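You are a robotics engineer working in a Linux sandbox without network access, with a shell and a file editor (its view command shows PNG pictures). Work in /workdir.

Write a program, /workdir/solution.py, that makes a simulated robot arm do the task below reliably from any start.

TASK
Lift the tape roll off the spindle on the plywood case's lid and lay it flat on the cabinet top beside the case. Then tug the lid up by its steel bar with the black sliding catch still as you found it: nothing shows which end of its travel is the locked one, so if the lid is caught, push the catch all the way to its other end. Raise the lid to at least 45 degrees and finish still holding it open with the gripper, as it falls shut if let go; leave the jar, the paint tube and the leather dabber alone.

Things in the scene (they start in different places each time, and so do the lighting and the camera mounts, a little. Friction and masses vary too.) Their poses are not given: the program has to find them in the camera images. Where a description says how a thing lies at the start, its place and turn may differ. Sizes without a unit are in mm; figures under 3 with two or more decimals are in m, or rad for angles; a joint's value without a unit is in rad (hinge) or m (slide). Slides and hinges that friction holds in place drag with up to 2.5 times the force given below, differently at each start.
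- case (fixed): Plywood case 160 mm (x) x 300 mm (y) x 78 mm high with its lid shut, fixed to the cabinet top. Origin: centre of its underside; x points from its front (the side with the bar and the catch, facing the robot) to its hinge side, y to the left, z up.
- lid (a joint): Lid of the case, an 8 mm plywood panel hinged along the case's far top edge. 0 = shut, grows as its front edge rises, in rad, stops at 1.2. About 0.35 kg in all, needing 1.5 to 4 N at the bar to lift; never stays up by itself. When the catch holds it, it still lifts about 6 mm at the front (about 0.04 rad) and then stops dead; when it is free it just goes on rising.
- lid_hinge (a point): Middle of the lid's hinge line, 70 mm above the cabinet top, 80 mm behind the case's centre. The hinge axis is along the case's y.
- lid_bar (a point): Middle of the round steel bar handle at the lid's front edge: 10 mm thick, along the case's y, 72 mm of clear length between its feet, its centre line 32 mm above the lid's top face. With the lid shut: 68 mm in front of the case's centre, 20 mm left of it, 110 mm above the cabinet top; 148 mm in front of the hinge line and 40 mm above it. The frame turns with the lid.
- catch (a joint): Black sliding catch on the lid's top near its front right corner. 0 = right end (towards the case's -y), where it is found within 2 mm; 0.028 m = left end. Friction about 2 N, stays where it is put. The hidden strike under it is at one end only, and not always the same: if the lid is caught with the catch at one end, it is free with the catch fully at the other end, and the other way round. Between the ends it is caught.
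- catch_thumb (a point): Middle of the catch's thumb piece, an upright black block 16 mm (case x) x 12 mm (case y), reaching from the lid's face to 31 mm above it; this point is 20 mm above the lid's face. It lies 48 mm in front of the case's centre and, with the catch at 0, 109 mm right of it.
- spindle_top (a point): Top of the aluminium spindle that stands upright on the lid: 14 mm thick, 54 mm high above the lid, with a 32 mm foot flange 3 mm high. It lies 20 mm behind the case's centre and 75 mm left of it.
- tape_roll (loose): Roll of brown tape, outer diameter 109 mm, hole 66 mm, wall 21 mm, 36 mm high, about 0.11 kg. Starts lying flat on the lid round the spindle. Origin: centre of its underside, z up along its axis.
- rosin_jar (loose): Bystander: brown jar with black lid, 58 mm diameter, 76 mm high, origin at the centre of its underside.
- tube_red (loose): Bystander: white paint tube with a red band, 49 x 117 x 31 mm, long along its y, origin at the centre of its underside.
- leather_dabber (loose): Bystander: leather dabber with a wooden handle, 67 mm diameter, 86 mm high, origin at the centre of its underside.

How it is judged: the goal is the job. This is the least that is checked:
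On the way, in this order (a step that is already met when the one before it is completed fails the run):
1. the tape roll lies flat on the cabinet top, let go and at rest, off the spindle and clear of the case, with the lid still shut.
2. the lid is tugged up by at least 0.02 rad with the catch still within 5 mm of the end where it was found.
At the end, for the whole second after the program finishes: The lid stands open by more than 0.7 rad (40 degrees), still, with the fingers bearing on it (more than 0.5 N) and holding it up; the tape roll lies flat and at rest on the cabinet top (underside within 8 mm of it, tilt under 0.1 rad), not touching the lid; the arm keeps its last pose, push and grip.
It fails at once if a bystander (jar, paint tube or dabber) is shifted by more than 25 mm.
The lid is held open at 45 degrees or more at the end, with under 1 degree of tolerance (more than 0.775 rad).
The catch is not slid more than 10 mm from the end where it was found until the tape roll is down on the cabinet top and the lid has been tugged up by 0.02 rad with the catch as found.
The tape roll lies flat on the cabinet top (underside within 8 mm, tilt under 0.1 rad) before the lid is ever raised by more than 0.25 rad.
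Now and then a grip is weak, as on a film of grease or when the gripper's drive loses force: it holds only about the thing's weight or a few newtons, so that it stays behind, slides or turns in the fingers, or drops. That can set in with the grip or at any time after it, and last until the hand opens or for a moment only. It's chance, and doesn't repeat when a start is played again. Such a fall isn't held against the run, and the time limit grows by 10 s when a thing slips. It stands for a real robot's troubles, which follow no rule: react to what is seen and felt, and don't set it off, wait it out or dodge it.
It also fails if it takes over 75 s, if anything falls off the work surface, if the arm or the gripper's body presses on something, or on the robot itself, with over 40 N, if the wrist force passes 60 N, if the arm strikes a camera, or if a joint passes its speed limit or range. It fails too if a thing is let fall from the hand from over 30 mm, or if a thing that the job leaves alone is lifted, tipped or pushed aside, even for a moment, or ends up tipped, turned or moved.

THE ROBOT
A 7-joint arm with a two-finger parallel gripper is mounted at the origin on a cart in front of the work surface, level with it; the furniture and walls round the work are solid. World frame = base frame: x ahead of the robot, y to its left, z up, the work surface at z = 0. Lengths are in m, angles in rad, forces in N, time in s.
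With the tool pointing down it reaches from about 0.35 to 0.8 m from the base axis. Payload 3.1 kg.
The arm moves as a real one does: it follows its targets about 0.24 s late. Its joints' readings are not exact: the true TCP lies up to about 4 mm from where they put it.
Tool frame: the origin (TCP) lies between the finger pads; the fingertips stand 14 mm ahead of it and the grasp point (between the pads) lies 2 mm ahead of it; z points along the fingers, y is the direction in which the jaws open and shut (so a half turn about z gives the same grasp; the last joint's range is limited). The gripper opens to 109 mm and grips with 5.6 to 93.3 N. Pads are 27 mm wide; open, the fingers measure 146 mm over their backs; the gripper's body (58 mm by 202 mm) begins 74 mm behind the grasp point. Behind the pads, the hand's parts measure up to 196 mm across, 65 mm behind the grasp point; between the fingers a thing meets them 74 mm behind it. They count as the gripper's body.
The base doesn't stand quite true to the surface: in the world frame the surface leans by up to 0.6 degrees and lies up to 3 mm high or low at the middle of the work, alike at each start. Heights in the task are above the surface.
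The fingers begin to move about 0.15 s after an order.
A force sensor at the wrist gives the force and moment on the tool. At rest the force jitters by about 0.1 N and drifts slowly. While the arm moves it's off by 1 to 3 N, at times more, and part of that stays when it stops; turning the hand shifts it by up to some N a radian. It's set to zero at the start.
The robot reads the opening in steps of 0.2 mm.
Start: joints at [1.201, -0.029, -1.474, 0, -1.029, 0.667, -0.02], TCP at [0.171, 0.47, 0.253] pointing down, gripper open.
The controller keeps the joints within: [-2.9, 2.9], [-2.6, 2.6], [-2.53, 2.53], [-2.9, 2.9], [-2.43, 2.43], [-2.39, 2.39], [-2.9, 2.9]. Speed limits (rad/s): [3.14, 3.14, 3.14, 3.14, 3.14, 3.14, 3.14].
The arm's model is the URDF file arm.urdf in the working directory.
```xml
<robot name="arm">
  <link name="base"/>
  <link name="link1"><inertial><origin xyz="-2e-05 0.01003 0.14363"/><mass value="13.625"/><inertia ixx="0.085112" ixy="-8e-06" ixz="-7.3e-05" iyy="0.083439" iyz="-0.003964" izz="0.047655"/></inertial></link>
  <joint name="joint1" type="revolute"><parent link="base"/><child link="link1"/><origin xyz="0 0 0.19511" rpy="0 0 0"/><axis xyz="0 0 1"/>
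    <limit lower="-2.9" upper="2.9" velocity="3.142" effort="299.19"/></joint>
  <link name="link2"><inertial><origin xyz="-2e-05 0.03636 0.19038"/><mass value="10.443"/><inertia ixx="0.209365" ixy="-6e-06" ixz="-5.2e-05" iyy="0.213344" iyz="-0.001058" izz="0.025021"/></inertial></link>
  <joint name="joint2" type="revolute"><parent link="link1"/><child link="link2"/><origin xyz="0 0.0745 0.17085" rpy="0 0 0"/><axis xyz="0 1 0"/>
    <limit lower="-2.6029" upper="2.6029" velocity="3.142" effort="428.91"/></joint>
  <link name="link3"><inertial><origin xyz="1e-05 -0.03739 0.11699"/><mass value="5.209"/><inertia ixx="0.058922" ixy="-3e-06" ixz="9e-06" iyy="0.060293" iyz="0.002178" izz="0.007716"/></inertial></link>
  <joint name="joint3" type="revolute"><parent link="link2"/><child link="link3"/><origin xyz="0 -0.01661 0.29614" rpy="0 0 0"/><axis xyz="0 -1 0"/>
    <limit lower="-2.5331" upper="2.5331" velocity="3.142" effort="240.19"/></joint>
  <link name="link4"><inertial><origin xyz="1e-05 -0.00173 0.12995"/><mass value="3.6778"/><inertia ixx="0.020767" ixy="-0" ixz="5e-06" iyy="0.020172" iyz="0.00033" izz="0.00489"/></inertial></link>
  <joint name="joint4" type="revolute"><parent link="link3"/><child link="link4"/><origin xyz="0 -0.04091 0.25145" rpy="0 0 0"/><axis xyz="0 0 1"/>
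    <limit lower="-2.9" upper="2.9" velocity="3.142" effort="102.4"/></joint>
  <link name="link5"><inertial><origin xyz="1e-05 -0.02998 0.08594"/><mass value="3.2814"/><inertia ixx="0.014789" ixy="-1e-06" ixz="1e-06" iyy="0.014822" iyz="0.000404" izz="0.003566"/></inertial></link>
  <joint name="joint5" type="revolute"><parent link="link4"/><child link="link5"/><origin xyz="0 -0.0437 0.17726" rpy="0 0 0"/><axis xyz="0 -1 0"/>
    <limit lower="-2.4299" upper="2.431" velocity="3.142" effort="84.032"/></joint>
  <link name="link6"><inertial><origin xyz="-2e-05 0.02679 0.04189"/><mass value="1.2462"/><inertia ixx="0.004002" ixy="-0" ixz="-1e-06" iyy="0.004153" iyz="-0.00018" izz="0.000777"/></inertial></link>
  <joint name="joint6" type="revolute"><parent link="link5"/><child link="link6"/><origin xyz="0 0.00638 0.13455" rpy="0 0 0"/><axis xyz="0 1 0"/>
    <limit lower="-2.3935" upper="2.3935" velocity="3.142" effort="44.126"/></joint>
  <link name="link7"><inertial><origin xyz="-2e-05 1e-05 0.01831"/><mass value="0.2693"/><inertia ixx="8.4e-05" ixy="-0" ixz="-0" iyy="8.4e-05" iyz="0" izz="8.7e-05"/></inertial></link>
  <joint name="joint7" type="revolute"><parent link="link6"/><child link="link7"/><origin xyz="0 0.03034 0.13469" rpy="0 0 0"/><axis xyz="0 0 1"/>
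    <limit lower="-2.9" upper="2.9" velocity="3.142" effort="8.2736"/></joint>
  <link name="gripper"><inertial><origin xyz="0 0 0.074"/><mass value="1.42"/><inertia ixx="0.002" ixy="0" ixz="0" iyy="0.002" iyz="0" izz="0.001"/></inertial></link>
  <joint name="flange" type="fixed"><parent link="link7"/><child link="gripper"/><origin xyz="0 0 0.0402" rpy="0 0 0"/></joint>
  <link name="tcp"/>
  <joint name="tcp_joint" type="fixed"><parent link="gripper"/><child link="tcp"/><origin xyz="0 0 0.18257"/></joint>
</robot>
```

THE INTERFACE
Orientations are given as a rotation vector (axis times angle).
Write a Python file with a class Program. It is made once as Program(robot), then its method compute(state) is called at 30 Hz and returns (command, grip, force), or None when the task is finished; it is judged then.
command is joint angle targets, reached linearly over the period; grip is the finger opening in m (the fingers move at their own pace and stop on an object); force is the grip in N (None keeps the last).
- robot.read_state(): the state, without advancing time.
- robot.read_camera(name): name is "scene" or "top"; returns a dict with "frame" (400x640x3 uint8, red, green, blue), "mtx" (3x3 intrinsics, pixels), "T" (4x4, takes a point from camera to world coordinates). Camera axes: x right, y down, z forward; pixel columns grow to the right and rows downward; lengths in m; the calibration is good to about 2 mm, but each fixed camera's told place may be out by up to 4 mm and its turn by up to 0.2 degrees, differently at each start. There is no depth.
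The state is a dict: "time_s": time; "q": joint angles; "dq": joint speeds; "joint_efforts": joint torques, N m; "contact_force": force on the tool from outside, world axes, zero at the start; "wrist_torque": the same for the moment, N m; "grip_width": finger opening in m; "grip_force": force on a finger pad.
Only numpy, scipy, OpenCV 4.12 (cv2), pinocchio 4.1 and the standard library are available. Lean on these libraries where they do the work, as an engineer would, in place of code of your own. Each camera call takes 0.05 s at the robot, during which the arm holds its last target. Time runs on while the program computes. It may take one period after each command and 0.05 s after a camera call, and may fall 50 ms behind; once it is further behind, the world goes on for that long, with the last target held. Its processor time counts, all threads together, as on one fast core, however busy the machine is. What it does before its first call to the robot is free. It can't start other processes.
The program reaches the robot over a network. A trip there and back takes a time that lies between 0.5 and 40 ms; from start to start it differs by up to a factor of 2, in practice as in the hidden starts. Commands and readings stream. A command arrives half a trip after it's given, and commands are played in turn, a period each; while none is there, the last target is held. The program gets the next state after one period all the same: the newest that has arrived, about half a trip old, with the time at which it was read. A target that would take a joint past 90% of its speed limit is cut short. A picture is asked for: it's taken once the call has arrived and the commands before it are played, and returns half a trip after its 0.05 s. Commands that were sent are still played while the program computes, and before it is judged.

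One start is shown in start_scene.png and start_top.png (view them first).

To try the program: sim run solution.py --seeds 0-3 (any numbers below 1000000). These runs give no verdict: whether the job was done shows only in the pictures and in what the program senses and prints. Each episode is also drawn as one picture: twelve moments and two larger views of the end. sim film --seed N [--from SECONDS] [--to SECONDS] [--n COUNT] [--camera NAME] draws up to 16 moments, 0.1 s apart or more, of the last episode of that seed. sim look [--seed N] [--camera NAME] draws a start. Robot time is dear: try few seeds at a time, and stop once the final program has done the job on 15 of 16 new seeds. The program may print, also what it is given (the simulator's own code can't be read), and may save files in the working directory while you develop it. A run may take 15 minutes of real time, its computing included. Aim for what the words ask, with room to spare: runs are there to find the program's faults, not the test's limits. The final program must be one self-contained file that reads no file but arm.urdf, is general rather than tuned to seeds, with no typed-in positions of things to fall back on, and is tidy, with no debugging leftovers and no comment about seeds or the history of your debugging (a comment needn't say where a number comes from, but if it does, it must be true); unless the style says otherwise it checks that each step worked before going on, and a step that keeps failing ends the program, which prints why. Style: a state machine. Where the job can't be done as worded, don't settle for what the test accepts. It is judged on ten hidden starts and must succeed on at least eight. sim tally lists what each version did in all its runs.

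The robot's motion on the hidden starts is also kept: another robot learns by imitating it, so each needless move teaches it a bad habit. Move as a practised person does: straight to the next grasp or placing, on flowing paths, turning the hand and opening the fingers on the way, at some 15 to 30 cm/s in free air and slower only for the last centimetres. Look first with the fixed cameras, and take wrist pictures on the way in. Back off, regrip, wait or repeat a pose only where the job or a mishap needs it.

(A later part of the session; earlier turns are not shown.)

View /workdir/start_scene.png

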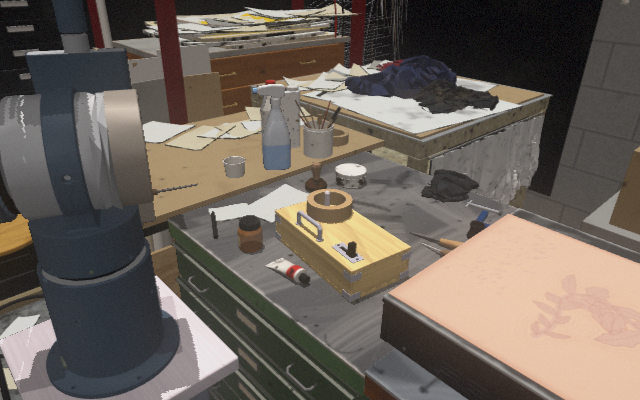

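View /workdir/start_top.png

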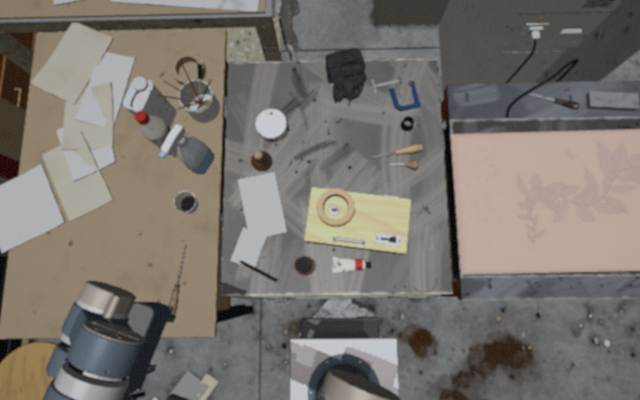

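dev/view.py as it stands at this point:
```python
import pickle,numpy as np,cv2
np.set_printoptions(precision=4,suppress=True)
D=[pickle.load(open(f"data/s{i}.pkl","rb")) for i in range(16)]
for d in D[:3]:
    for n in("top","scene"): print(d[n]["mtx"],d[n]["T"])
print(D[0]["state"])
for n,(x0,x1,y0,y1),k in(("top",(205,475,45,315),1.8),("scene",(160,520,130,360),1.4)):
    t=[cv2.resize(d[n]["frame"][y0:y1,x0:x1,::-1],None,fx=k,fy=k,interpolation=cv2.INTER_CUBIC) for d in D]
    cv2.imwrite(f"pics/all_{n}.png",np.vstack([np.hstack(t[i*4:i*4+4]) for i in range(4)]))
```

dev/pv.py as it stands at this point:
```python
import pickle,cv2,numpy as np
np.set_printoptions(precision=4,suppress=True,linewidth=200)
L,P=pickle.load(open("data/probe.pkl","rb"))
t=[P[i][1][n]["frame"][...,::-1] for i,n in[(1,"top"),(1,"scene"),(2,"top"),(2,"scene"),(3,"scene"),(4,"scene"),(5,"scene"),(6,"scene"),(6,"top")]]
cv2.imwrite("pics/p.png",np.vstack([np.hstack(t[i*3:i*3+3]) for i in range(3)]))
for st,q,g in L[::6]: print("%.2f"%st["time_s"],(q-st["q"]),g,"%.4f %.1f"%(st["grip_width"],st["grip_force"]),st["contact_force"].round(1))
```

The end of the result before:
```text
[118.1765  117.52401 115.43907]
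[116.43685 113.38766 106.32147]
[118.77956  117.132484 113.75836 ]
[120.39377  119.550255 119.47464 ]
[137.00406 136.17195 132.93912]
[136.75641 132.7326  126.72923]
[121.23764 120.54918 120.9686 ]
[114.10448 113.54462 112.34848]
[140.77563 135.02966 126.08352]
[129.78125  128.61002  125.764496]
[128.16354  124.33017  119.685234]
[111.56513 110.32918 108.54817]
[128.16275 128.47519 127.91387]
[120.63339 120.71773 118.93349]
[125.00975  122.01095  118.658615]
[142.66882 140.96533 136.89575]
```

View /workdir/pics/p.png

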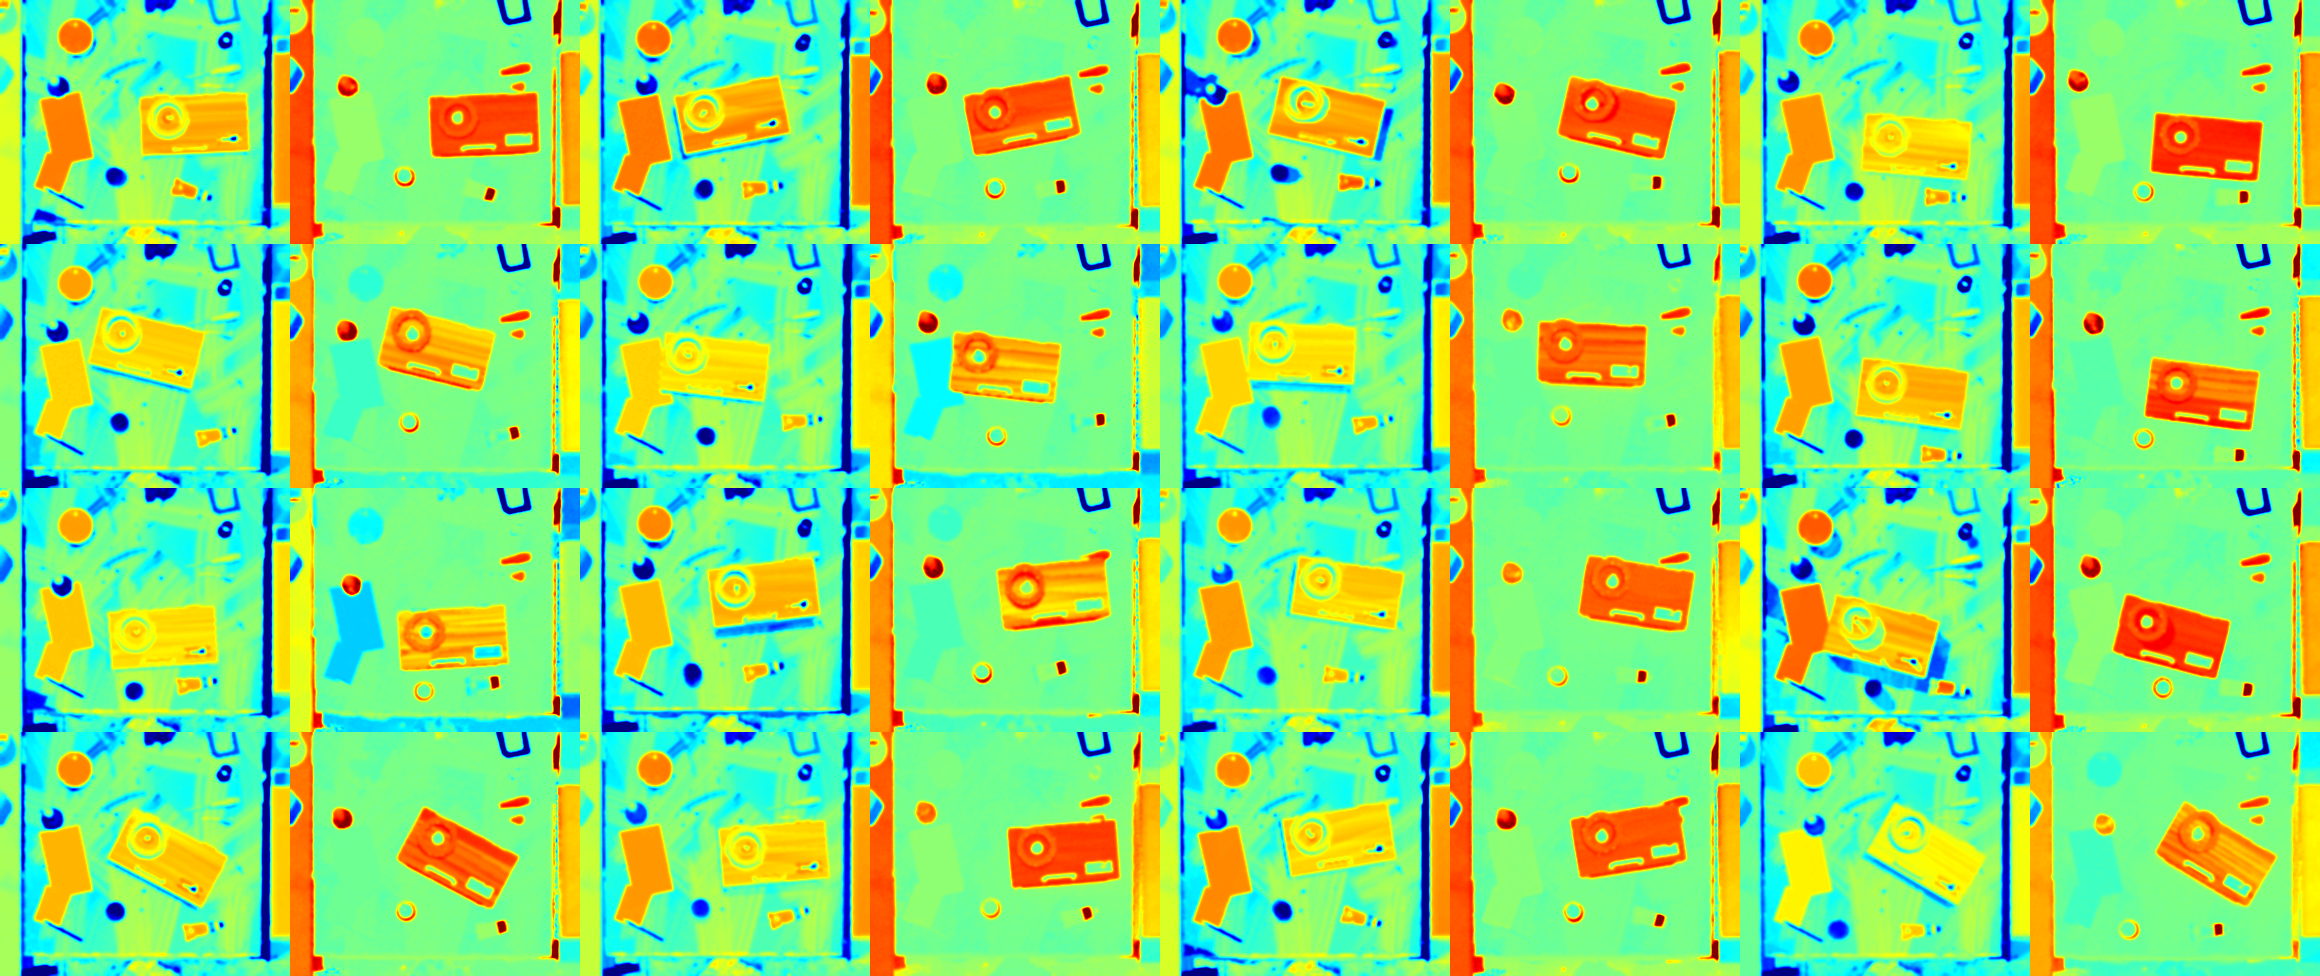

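```bash
cd /workdir; cat > dev/head.py <<'E'
"""Take the tape roll off the case, free the lid's catch if need be, and hold the lid open.

Two fixed cameras locate the case, the roll and a free spot; the wrist force sensor and the finger
opening confirm every step. The steps are the states of Program. Units: m, rad, N, s.
"""
import os
from collections import deque

import cv2
import numpy as np
import pinocchio as pin
from scipy import ndimage, optimize
from scipy.spatial.transform import Rotation

DT = 1 / 30
UP = np.array([0.0, 0.0, 1.0])

# The case, in its own frame, with the lid shut.
CASE_HALF = np.array([0.080, 0.150])
LID_Z = 0.078
HINGE = np.array([0.080, 0.020, 0.070])  # the point of the hinge line behind the bar's middle
BAR = np.array([-0.068, 0.020, 0.110])
BAR_THICKNESS = 0.010
THUMB = np.array([-0.048, -0.109, 0.098])  # with the catch at its right end
THUMB_HALF_WIDTH = 0.006
CATCH_TRAVEL = 0.028
SPINDLE_TOP = np.array([0.020, 0.075, 0.132])
SPINDLE_RADIUS = 0.007

ROLL_OUTER, ROLL_INNER, ROLL_HEIGHT = 0.0545, 0.033, 0.036
ROLL_WALL = ROLL_OUTER - ROLL_INNER

# The hand.
TIP = 0.014  # fingertips ahead of the TCP
PAD_HALF_WIDTH = 0.0135
FINGER_THICKNESS = 0.017
BODY_HALF = np.array([0.029, 0.101])
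REACH = (0.36, 0.78)

E
cat > dev/vision.py <<'E'

def rot_z(angle):
    return Rotation.from_rotvec(angle * UP).as_matrix()


def heading(angle):
    """Horizontal unit vector(s) at the given angle(s) from the x axis."""
    return np.stack([np.cos(angle), np.sin(angle), np.zeros_like(angle)], axis=-1)


def wrap(angle, period=2 * np.pi):
    return (angle + period / 2) % period - period / 2


class Case:
    """Pose of the case in the world."""

    def __init__(self, x, y, z, yaw):
        self.origin, self.yaw, self.axes = np.array([x, y, z]), yaw, rot_z(yaw)

    def world(self, points):
        return points @ self.axes.T + self.origin

    def local(self, points):
        return (points - self.origin) @ self.axes

    def distance(self, points):
        """Horizontal distance of points from the case's outline, 0 inside it."""
        return np.linalg.norm(np.maximum(np.abs(self.local(points)[..., :2]) - CASE_HALF, 0), axis=-1)


# ---------------------------------------------------------------------------------------------- vision

class View:
    """A calibrated picture. `shift` corrects the camera's told place."""

    def __init__(self, shot, shift=0.0):
        self.image = shot["frame"].astype(np.float32)
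        self.mtx, self.axes = np.asarray(shot["mtx"]), shot["T"][:3, :3]
        self.place = shot["T"][:3, 3] + shift

    def project(self, points):
        rays = (points - self.place) @ self.axes @ self.mtx.T
        return rays[..., :2] / rays[..., 2:]

    def sample(self, pixels):
        """Colours at a two-dimensional array of pixel positions."""
        return cv2.remap(self.image, pixels.astype(np.float32), None, cv2.INTER_LINEAR,
                         borderMode=cv2.BORDER_REPLICATE)

    def normals(self, points, tangents, outward):
        """Pixels of edge points, and the edges' unit normals in the picture, towards `outward`."""
        pixels = self.project(points)
        along = self.project(points + 1e-3 * tangents) - pixels
        normals = along[:, ::-1] * [1, -1] / np.linalg.norm(along, axis=1, keepdims=True)
        side = np.sum(normals * (self.project(points + 1e-3 * outward) - pixels), axis=1)
        return pixels, normals * np.where(side < 0, -1, 1)[:, None]

    def steps(self, pixels, normals, offsets):
        """Change of colour over one pixel along each normal, at each offset (in pixels)."""
        line = pixels[:, None] + offsets[None, :, None] * normals[:, None]
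        half = 0.5 * normals[:, None]
        return self.sample(line + half) - self.sample(line - half)


class Plan:
    """The top picture redrawn on a level grid, as brightness and warmth relative to the cabinet top."""

    CELL = 0.003

    def __init__(self, view, height):
        xs, ys = np.arange(0.2, 1.0, self.CELL), np.arange(-0.5, 0.5, self.CELL)
        self.points = np.stack(np.broadcast_arrays(xs[:, None], ys[None, :], height), axis=-1)
        colour = cv2.GaussianBlur(view.sample(view.project(self.points)), (0, 0), 1.0) + 2
        grey = np.median(colour[20:-20:3, 60:-60:3].reshape(-1, 3), axis=0)
        ratio = np.log(colour / grey)
        self.brightness, self.warmth = ratio.mean(axis=2), ratio[..., 0] - ratio[..., 2]

    def disc(self, radius):
        size = 2 * round(radius / self.CELL) + 1
        return cv2.getStructuringElement(cv2.MORPH_ELLIPSE, (size, size))

    def opened(self, mask, radius):
        return cv2.morphologyEx(mask.astype(np.uint8), cv2.MORPH_OPEN, self.disc(radius)) > 0

    def clearance(self, blocked):
        """Function giving the distance of world points from the blocked cells."""
        field = cv2.distanceTransform((~blocked).astype(np.uint8), cv2.DIST_L2, 5) * self.CELL

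        def lookup(points):
            cells = np.moveaxis((points[..., :2] - self.points[0, 0, :2]) / self.CELL, -1, 0)
            return ndimage.map_coordinates(field, cells, order=0)
        return lookup


def find_case_roughly(top):
    """The warm-coloured patch that best fits the lid's rectangle, or None."""
    plan = Plan(top, LID_Z)
    wood = plan.opened(ndimage.binary_fill_holes(plan.warmth > 0.15), 0.018)
    best, least = None, 0.05
    for outline in cv2.findContours(wood.astype(np.uint8), cv2.RETR_EXTERNAL, cv2.CHAIN_APPROX_SIMPLE)[0]:
        corners = cv2.boxPoints(cv2.minAreaRect(outline))[:, ::-1] * plan.CELL + plan.points[0, 0, :2]
        sides = sorted(np.diff(corners[:3], axis=0), key=np.linalg.norm)
        misfit = np.abs(np.linalg.norm(sides, axis=1) - 2 * CASE_HALF).sum()
        if misfit < least:
            yaw = wrap(np.arctan2(sides[0][1], sides[0][0]), np.pi)
            best, least = Case(*corners.mean(axis=0), 0.0, yaw), misfit
    return best


def lid_outline():
    """Points round the lid's face, with their outward directions, in the case's frame."""
    points, outward = [], []
    for axis, count in ((0, 50), (1, 30)):
        for sign in (-1, 1):
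            edge = np.full((count, 3), LID_Z)
            edge[:, axis] = sign * CASE_HALF[axis]
            edge[:, 1 - axis] = np.linspace(-0.92, 0.92, count) * CASE_HALF[1 - axis]
            points.append(edge)
            outward.append(np.tile(sign * np.eye(3)[axis], (count, 1)))
    return np.vstack(points), np.vstack(outward)


def find_case(top, scene):
    """Fit the lid's edges in both views at once, letting each camera's place give a little.

    Returns the case and the two cameras' shifts, or None.
    """
    rough = find_case_roughly(top)
    if rough is None:
        return None
    outline, outward = lid_outline()
    wood = np.array([0.6, 0.5, -0.6])  # colour weights under which the lid outshines all round it
    spread = np.array([0.002] + [0.003] * 6)  # of the surface's height and the cameras' places

    def model(fit, index):
        return Case(*fit[:4]).world(outline) - fit[4 + 3 * index:7 + 3 * index]

    fit = np.r_[rough.origin, rough.yaw, np.zeros(6)]
    for span in (5.0, 3.0, 1.5):
        offsets = np.arange(-span, span + 0.1, 0.25)
        edges = []
        for index, view in enumerate((top, scene)):
            out = outward @ rot_z(fit[3]).T
            pixels, normals = view.normals(model(fit, index), np.cross(UP, out), out)
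            fall = -view.steps(pixels, normals, offsets) @ wood
            peak = fall.max(axis=1, keepdims=True)
            weight = np.maximum(fall - 0.6 * peak, 0) + 1e-9
            weight *= np.abs(offsets - offsets[fall.argmax(axis=1)][:, None]) <= 1.5
            found = pixels + normals * (weight @ offsets / weight.sum(axis=1))[:, None]
            edges.append((view, found, normals, peak[:, 0] > 8))

        def misfits(fit):
            return np.concatenate([np.sum((view.project(model(fit, index)) - found) * normals, axis=1)[seen]
                                   for index, (view, found, normals, seen) in enumerate(edges)])

        fit = optimize.least_squares(
            lambda fit: np.r_[np.arctan(misfits(fit) * 3 / span), fit[[2, 4, 5, 6, 7, 8, 9]] / spread],
            fit, x_scale=0.003, max_nfev=12).x
    if np.sum(np.abs(misfits(fit)) < 0.7) < len(outline):
        return None
    return Case(*fit[:4]), fit[4:7], fit[7:10]


def fit_roll(views, guess, span):
    """Middle of the top face of a flat-lying roll within `span` of `guess`, and its rims' contrast."""
    out = np.tile(heading(np.linspace(0, 2 * np.pi, 48, endpoint=False)), (2, 1))
    rims = out * np.repeat([ROLL_OUTER, ROLL_INNER], 48)[:, None]
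    centre = guess
    for reach, step in ((span, 0.0015), (0.002, 0.0004)):
        axis = np.arange(-reach, reach + 1e-9, step)
        centres = centre + np.stack(np.broadcast_arrays(axis[:, None], axis, 0.0), axis=-1).reshape(-1, 3)
        score = np.zeros(len(centres))
        for view in views:
            _, normals = view.normals(centre + rims, np.cross(UP, out), out)
            pixels = view.project(centres[:, None] + rims)
            # The top face is the lit one: it is brighter and redder than the roll's walls.
            inward = normals * np.repeat([-0.7, 0.7], 48)[:, None]
            rise = (view.sample(pixels + inward) - view.sample(pixels - inward)) @ np.array([1.0, 0.0, 0.0])
            score += np.sqrt(np.abs(rise)).mean(axis=1) / len(views)
        centre = centres[score.argmax()]
    return centre, score.max()
E
cat > dev/tv.py <<'E'
import sys,time,pickle,glob
exec(open("dev/head.py").read()+open("dev/vision.py").read())
np.set_printoptions(precision=1,suppress=True,linewidth=200)
tiles=[]
for i in range(16):
    d=pickle.load(open(f"data/s{i}.pkl","rb")); t=time.process_time()
    case,st,ss=find_case(View(d["top"]),View(d["scene"])); t1=time.process_time()-t
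    top,sc=View(d["top"],st),View(d["scene"],ss)
    g=case.world(SPINDLE_TOP*[1,1,0]+[0,0,LID_Z+ROLL_HEIGHT])
    r=[fit_roll(v,g,.018) for v in([top,sc],[top],[sc])]
    print(i,case.origin*1e3,"%.1f"%np.degrees(case.yaw),st*1e3,ss*1e3,"%.2f"%t1,*[((c-g)[:2]*1e3,round(s,1)) for c,s in r])
    row=[]
    for v in(top,sc):
        c=v.project(case.world(np.array([0,0.02,.09]))).astype(int); k=4; h=(45,60)
        im=cv2.resize(v.image[c[1]-h[0]:c[1]+h[0],c[0]-h[1]:c[0]+h[1],::-1].astype("u1"),None,fx=k,fy=k,interpolation=cv2.INTER_CUBIC)
        a=heading(np.linspace(0,6.28,24))
        P=np.vstack([case.world(lid_outline()[0][::3]),r[0][0]+a*ROLL_OUTER,r[0][0]+a*ROLL_INNER,case.world(np.array([BAR,THUMB,SPINDLE_TOP]))])
        for p in v.project(P): cv2.circle(im,tuple(np.round((p-c+h[::-1]+.5)*k-.5).astype(int)),1,(255,0,0),-1)
        row.append(im)
    tiles.append(np.hstack(row))
cv2.imwrite("pics/p.png",np.vstack([np.hstack(tiles[i*2:i*2+2]) for i in range(5)]))
E
python dev/tv.py
```

View /workdir/pics/p.png

```text
0 [ 554.3 -123.     6.3] 2.3 [ -2.6  -4.4 -12.2] [ 2.6  4.4 -2. ] 1.02 (array([-6.4,  0.7]), np.float64(5.0)) (array([-7.5,  0.8]), np.float64(4.8)) (array([-3.8,  0.7]), np.float64(5.8))
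1 [584.4  -7.3   5.7] 11.4 [  1.1  -6.  -12.3] [-1.1  6.  -0.6] 0.85 (array([ 7.9, -3.8]), np.float64(4.9)) (array([-0.8, -0.4]), np.float64(4.7)) (array([ 6., -3.]), np.float64(5.7))
2 [568.9 -46.9   8.2] -13.1 [ -5.9  -4.4 -16.1] [ 5.9  4.4 -2.2] 0.35 (array([ 3. , -1.5]), np.float64(5.4)) (array([4.1, 0. ]), np.float64(4.8)) (array([ 2.6, -2.6]), np.float64(6.3))
3 [493.7 -70.7   4.2] -4.9 [ -1.3  -0.4 -10.4] [1.3 0.4 0.9] 0.36 (array([1.1, 1.9]), np.float64(4.9)) (array([0. , 1.9]), np.float64(4.1)) (array([4.1, 2.3]), np.float64(6.0))
4 [612.6  10.1   5.2] -13.7 [-2.2 -4.4 -7.2] [ 2.2  4.4 -4.5] 0.33 (array([6.7, 3.8]), np.float64(5.0)) (array([9. , 2.2]), np.float64(4.2)) (array([5.3, 2.7]), np.float64(6.3))
5 [558.5  44.1   3.6] -6.4 [-2.7 -3.7 -3.5] [ 2.7  3.7 -4.5] 0.15 (array([7.1, 1.9]), np.float64(5.7)) (array([ 9.7, -0.4]), np.float64(4.0)) (array([7.1, 1.5]), np.float64(7.6))
6 [597.3  24.1   5.5] -2.3 [-2.1 -2.1 -8.1] [ 2.1  2.1 -4.4] 0.19 (array([8.6, 1.5]), np.float64(4.9)) (array([10.5,  2.3]), np.float64(4.0)) (array([5.2, 2.3]), np.float64(6.1))
7 [482.3 -60.5   4.4] -7.7 [-3.8 -4.7 -8.9] [ 3.8  4.7 -1. ] 0.35 (array([-1.5,  0.4]), np.float64(5.5)) (array([-1.9,  0. ]), np.float64(4.2)) (array([-0.4,  1.2]), np.float64(6.8))
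8 [487.  -32.8   5.1] 4.0 [  0.9  -1.5 -12.4] [-0.9  1.5  1. ] 0.16 (array([1.5, 1.9]), np.float64(4.7)) (array([2.6, 1.9]), np.float64(3.4)) (array([0., 3.]), np.float64(6.1))
9 [605.8 -93.6   6.5] 7.0 [ -5.2  -3.2 -11.3] [ 5.2  3.2 -3.3] 0.44 (array([6.4, 5.2]), np.float64(5.7)) (array([7.5, 6. ]), np.float64(4.5)) (array([4.1, 6.4]), np.float64(7.0))
Traceback (most recent call last):
  File "/workdir/dev/tv.py", line 7, in <module>
    case,st,ss=find_case(View(d["top"]),View(d["scene"])); t1=time.process_time()-t
    ^^^^^^^^^^
TypeError: cannot unpack non-iterable NoneType object
```

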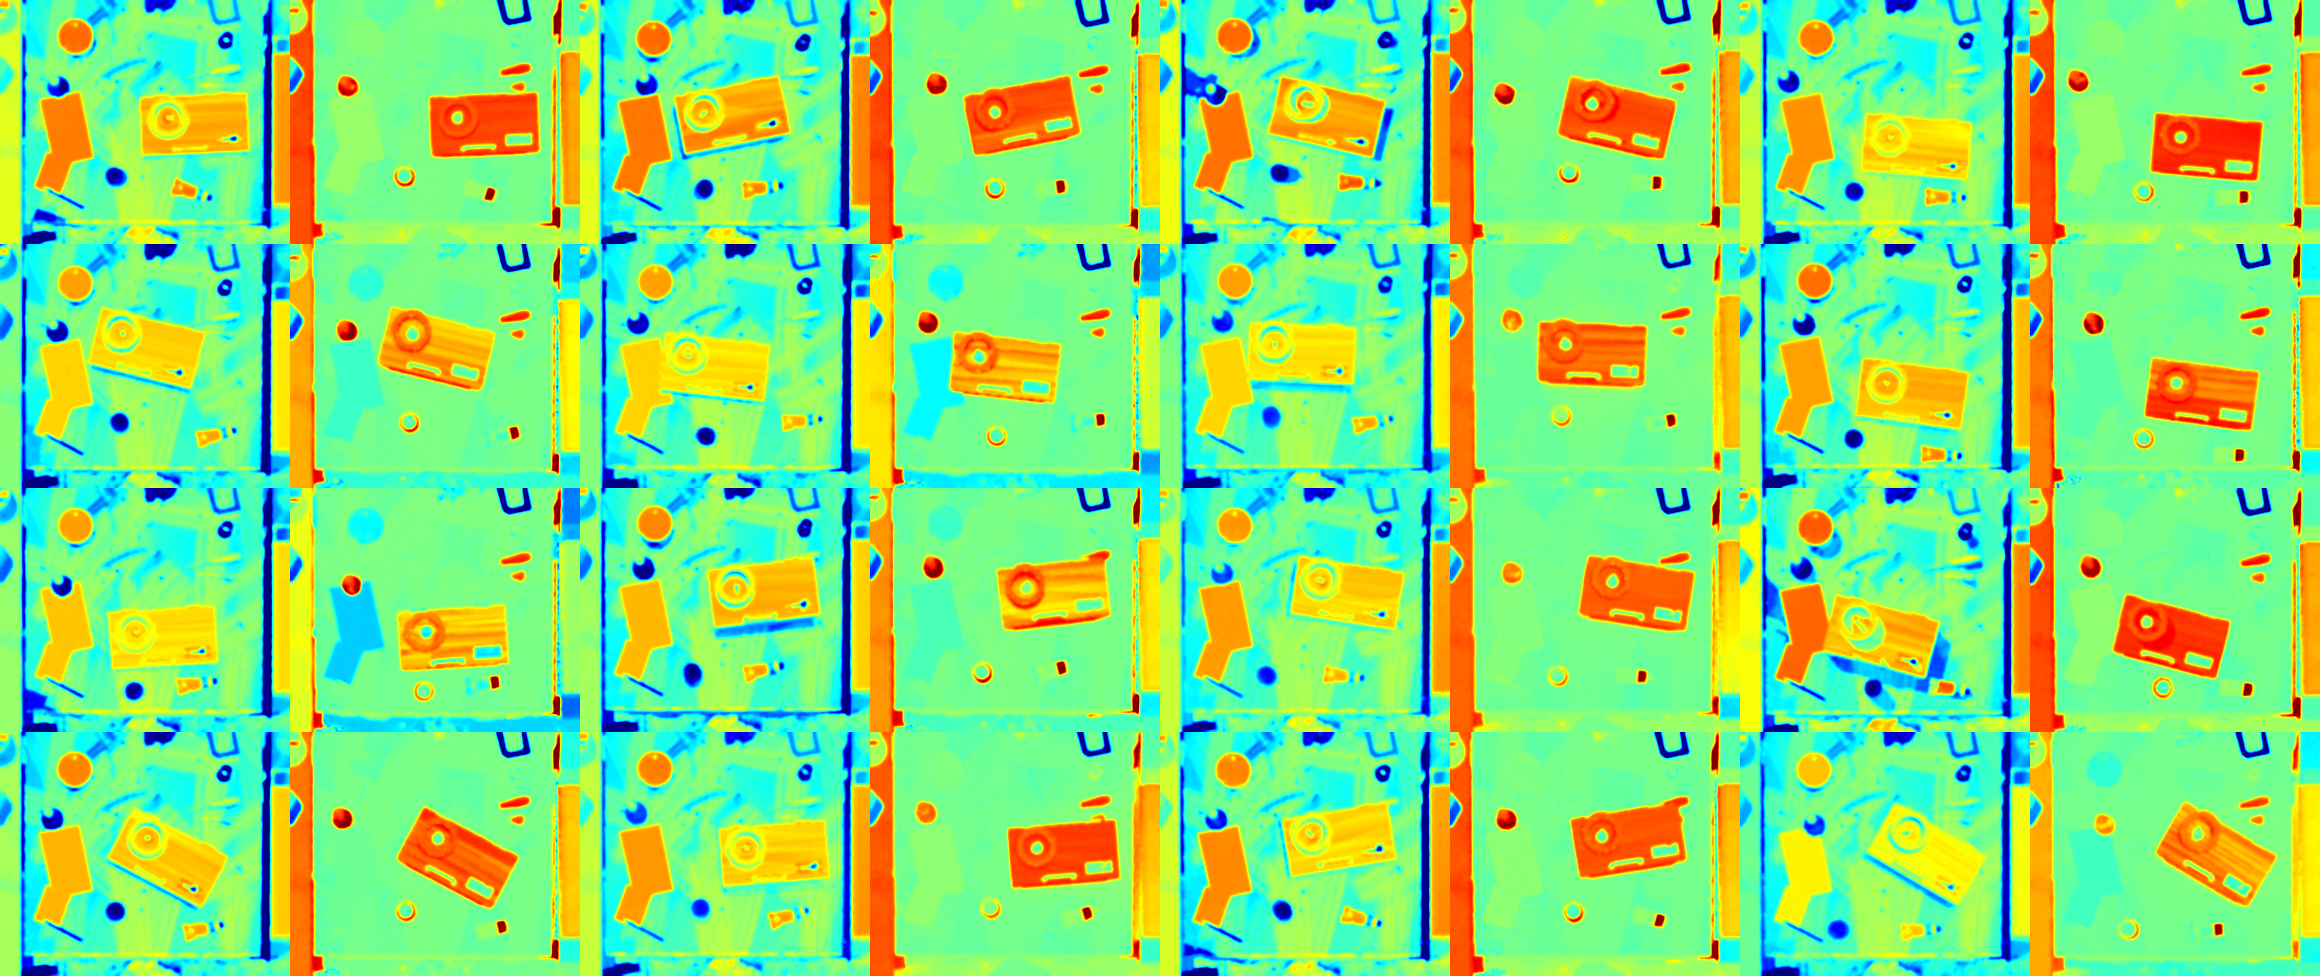

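```bash
cd /workdir; python - <<'E'
s=open("dev/vision.py").read()
s=s.replace("fit = np.r_[rough.origin, rough.yaw, np.zeros(6)]","fit = np.r_[rough.origin, rough.yaw, np.zeros(8)]")
s=s.replace("return Case(*fit[:4]).world(outline) - fit","return Case(*fit[:4]).world(outline + fit[10 + index] * outward) - fit")
s=s.replace("fit[[2, 4, 5, 6, 7, 8, 9]] / spread","fit[[2, *range(4, 12)]] / spread").replace("[0.002] + [0.003] * 6)","[0.002] + [0.003] * 8)")
s=s.replace("    if np.sum(np.abs(misfits(fit)) < 0.7) < len(outline):\n        return None\n","    print(fit[10:]*1e3,np.sum(np.abs(misfits(fit)) < 0.7),end=' ')\n")
s=s.replace("        if misfit < least:","        if misfit<.1: print('%.3f'%misfit,end=' ')\n        if misfit < least:")
open("dev/vision.py","w").write(s)
E
OPENBLAS_NUM_THREADS=1 python dev/tv.py | sed 's/np.float64//g;s/array//g'
```

View /workdir/pics/p.png

```text
0.022 [3.3 2.6] 293 0 [ 564.3 -119.4   -1.3] 2.2 [0.9 2.3 3.3] [-0.9 -2.3 -0.4] 0.17 (([-4.5,  2.6]), (4.8)) (([-9.7,  1.9]), (4.4)) (([-3. ,  2.6]), (5.5))
0.029 [3.5 3. ] 289 1 [594.5  -2.   -1.9] 11.3 [ 4.  -0.2  4.5] [-4.   0.2 -0.2] 0.13 (([6.8, 0. ]), (4.8)) (([-3. ,  1.1]), (4.4)) (([4.5, 0. ]), (5.5))
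0.032 [3.3 2.5] 288 2 [579.8 -41.8  -0.1] -13.3 [-2.1  2.7  0.5] [ 2.1 -2.7 -0.3] 0.10 (([4.1, 0.4]), (5.4)) (([ -7.5, -15.8]), (4.7)) (([4.1, 0.4]), (6.1))
0.018 [2.8 2.5] 278 3 [499.7 -68.3  -1.5] -5.0 [0.4 3.7 3.4] [-0.4 -3.7 -0. ] 0.08 (([1.5, 2.2]), (4.7)) (([-1.1,  3. ]), (3.8)) (([3.4, 2.3]), (5.9))
0.026 [3.1 2.2] 287 4 [622.6  15.2  -1.7] -13.8 [1.  1.7 6.1] [-1.  -1.7 -2.3] 0.15 (([6.7, 4.5]), (5.0)) (([7.9, 4.5]), (4.0)) (([6. , 4.1]), (6.0))
0.020 [2.6 2.7] 286 5 [567.5  49.8  -1.9] -6.5 [1.2 2.  6. ] [-1.2 -2.  -1.7] 0.09 (([5.6, 3.8]), (5.7)) (([5.6, 3.4]), (4.1)) (([7.5, 3.8]), (7.4))
0.030 [3.  2.6] 279 6 [607.1  29.7  -1.1] -2.4 [1.1 3.4 4.8] [-1.1 -3.4 -2.4] 0.08 (([8.3, 4. ]), (4.8)) (([9., 3.]), (3.9)) (([5.6, 4.1]), (5.9))
0.017 [3.  2.5] 294 7 [490.9 -56.   -2.6] -7.8 [0.1 1.9 4.7] [-0.1 -1.9  1.2] 0.23 (([0.4, 1.1]), (5.1)) (([ 0. , -0.4]), (3.9)) (([1.5, 1.1]), (6.4))
0.008 [2.4 2.8] 277 8 [491.5 -30.7  -0. ] 3.8 [2.  1.9 1.7] [-2.  -1.9 -1.6] 0.13 (([-2.6,  2.3]), (4.6)) (([-2.6,  2.6]), (3.4)) (([-2.3,  1.1]), (6.0))
0.041 [3.  3.6] 283 9 [618.4 -88.3  -1.1] 6.8 [0.2 4.1 2.6] [-0.2 -4.1 -0.1] 0.38 (([5.6, 7.1]), (5.4)) (([5.6, 7.1]), (4.4)) (([3.4, 7.9]), (6.5))
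0.033 0.026 [0. 0.] 80 10 [ 612.6 -417.2   -0. ] 90.3 [ 0. -0.  0.] [0. 0. 0.] 0.15 (([20. , 18.8]), (1.3)) (([20. , 18.8]), (1.6)) (([13. ,  3.5]), (0.9))
0.022 [2.9 1.3] 250 11 [495.3  31.3  -1. ] -14.8 [1.1 1.1 2.7] [-1.1 -1.1 -0.3] 0.61 (([-0.8, -4.9]), (4.3)) (([ 1.9, -4.5]), (3.6)) (([-2.6, -3. ]), (5.2))
0.021 [3.1 2. ] 287 12 [559.9 -47.9  -1.7] -27.8 [ 0.8 -0.9  4.4] [-0.8  0.9 -0.7] 0.08 (([-2.3,  0.7]), (5.0)) (([-6.7,  1.5]), (4.3)) (([-0.4,  1.5]), (6.0))
0.026 [3.  3.1] 291 13 [ 573.5 -117.5   -1.9] 4.7 [2.  4.2 3.1] [-2.  -4.2  1.2] 0.15 (([-0.7,  3. ]), (4.6)) (([-5.6,  4.9]), (4.1)) (([0.4, 4.1]), (5.6))
0.037 [3. 3.] 282 14 [612.2 -76.2  -0.7] 9.3 [3.  2.1 1.2] [-3.  -2.1  0.3] 0.12 (([ 2.6, -0.8]), (4.5)) (([0.8, 2.6]), (4.5)) (([4.5, 0.8]), (4.9))
0.029 [2.7 1.8] 278 15 [ 569.  -102.9   -1.2] -30.6 [ 0.4 -2.7  4.7] [-0.4  2.7 -2.1] 0.18 (([ 4.9, -5.6]), (5.2)) (([  1.9, -10.5]), (4.2)) (([ 4.5, -5.6]), (6.3))
```

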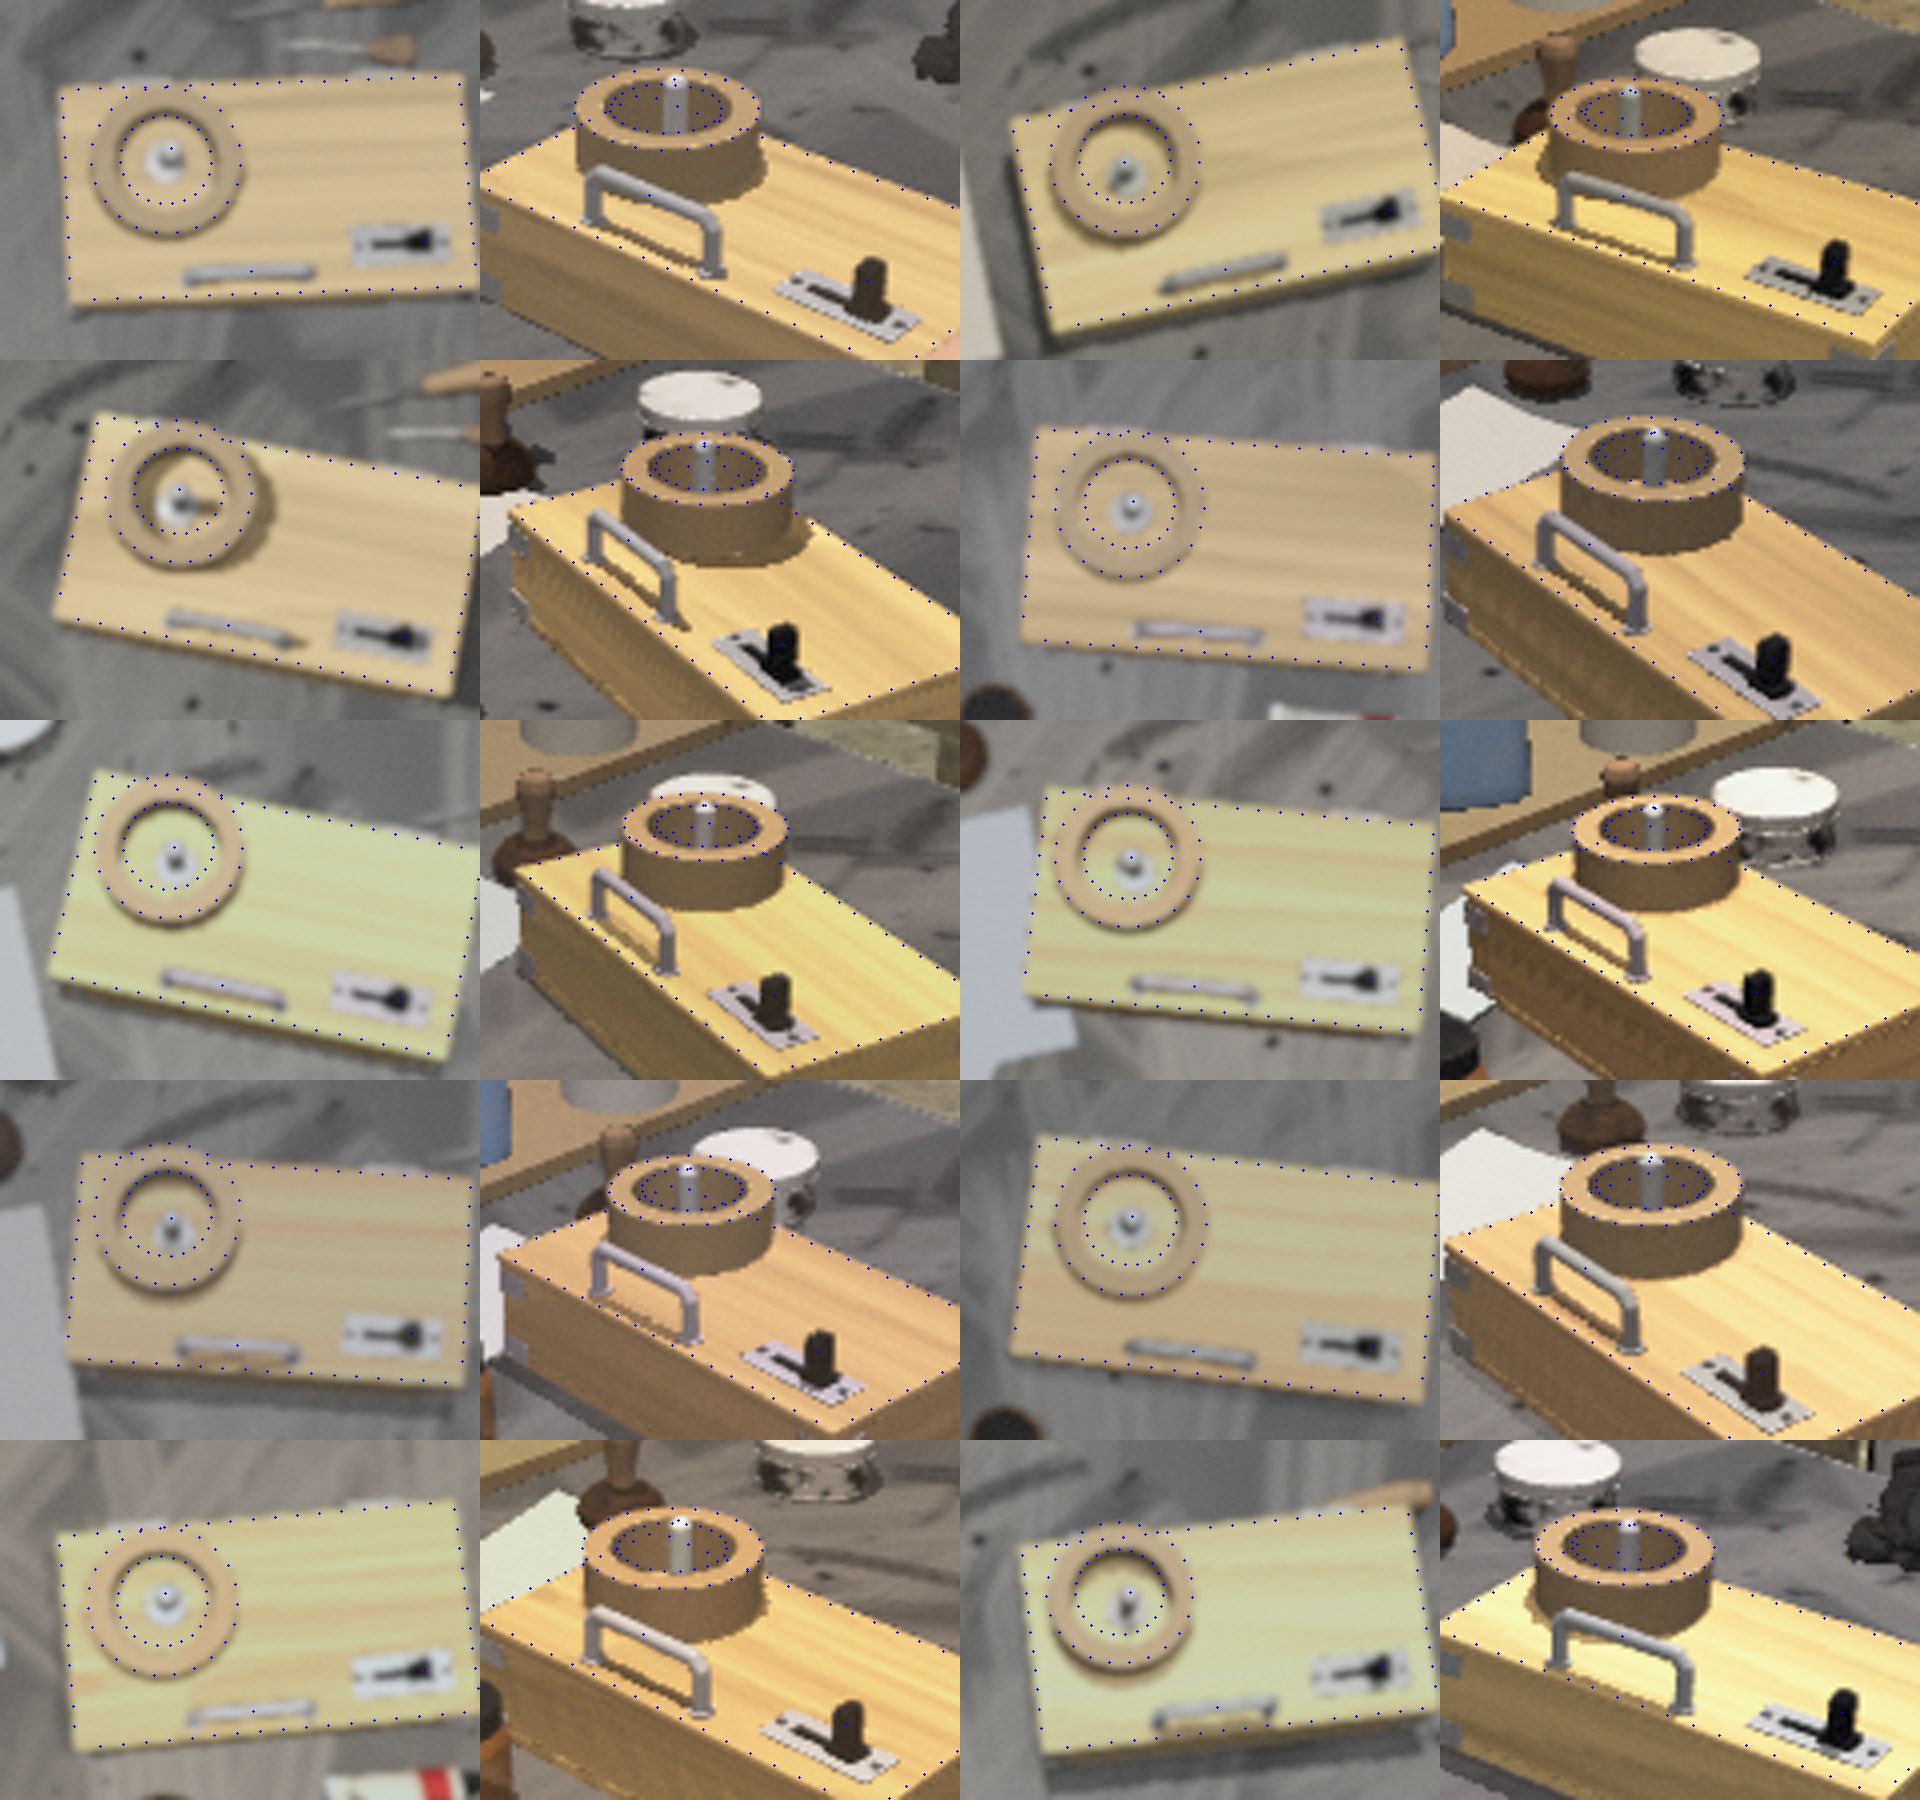

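```bash
cd /workdir; cat > dev/avg.py <<'E'
import sys,time,pickle,glob
exec(open("dev/head.py").read()+open("dev/vision.py").read())
acc={}
for i in range(16):
    if i==10: continue
    d=pickle.load(open(f"data/s{i}.pkl","rb"))
    case,st,ss=find_case(View(d["top"]),View(d["scene"]))
    for n,v in(("t",View(d["top"],st)),("s",View(d["scene"],ss))):
      for z in(.079,.110):
        X,Y=np.meshgrid(np.arange(.1,-.1,-.0004),np.arange(.17,-.17,-.0004),indexing="ij")
        acc[n,z]=acc.get((n,z),0)+v.sample(v.project(case.world(np.dstack([X,Y,X*0+z]))))/15
px=lambda x,y:(round((.17-y)/.0004),round((.1-x)/.0004))
o=[]
for k,a in acc.items():
    a=a[...,::-1].astype("u1").copy(); c=(255,0,0)
    cv2.rectangle(a,px(.08,.15),px(-.08,-.15),c); cv2.circle(a,px(.02,.075),40,c); cv2.circle(a,px(.02,.075),17,c)
    cv2.rectangle(a,px(-.063,.056),px(-.073,-.016),c);cv2.rectangle(a,px(-.04,-.103),px(-.056,-.115),c); o.append(a)
cv2.imwrite("pics/p.png",np.vstack([np.hstack(o[:2]),np.hstack(o[2:])]))
E
OPENBLAS_NUM_THREADS=1 python dev/avg.py >/dev/null
```

View /workdir/pics/p.png

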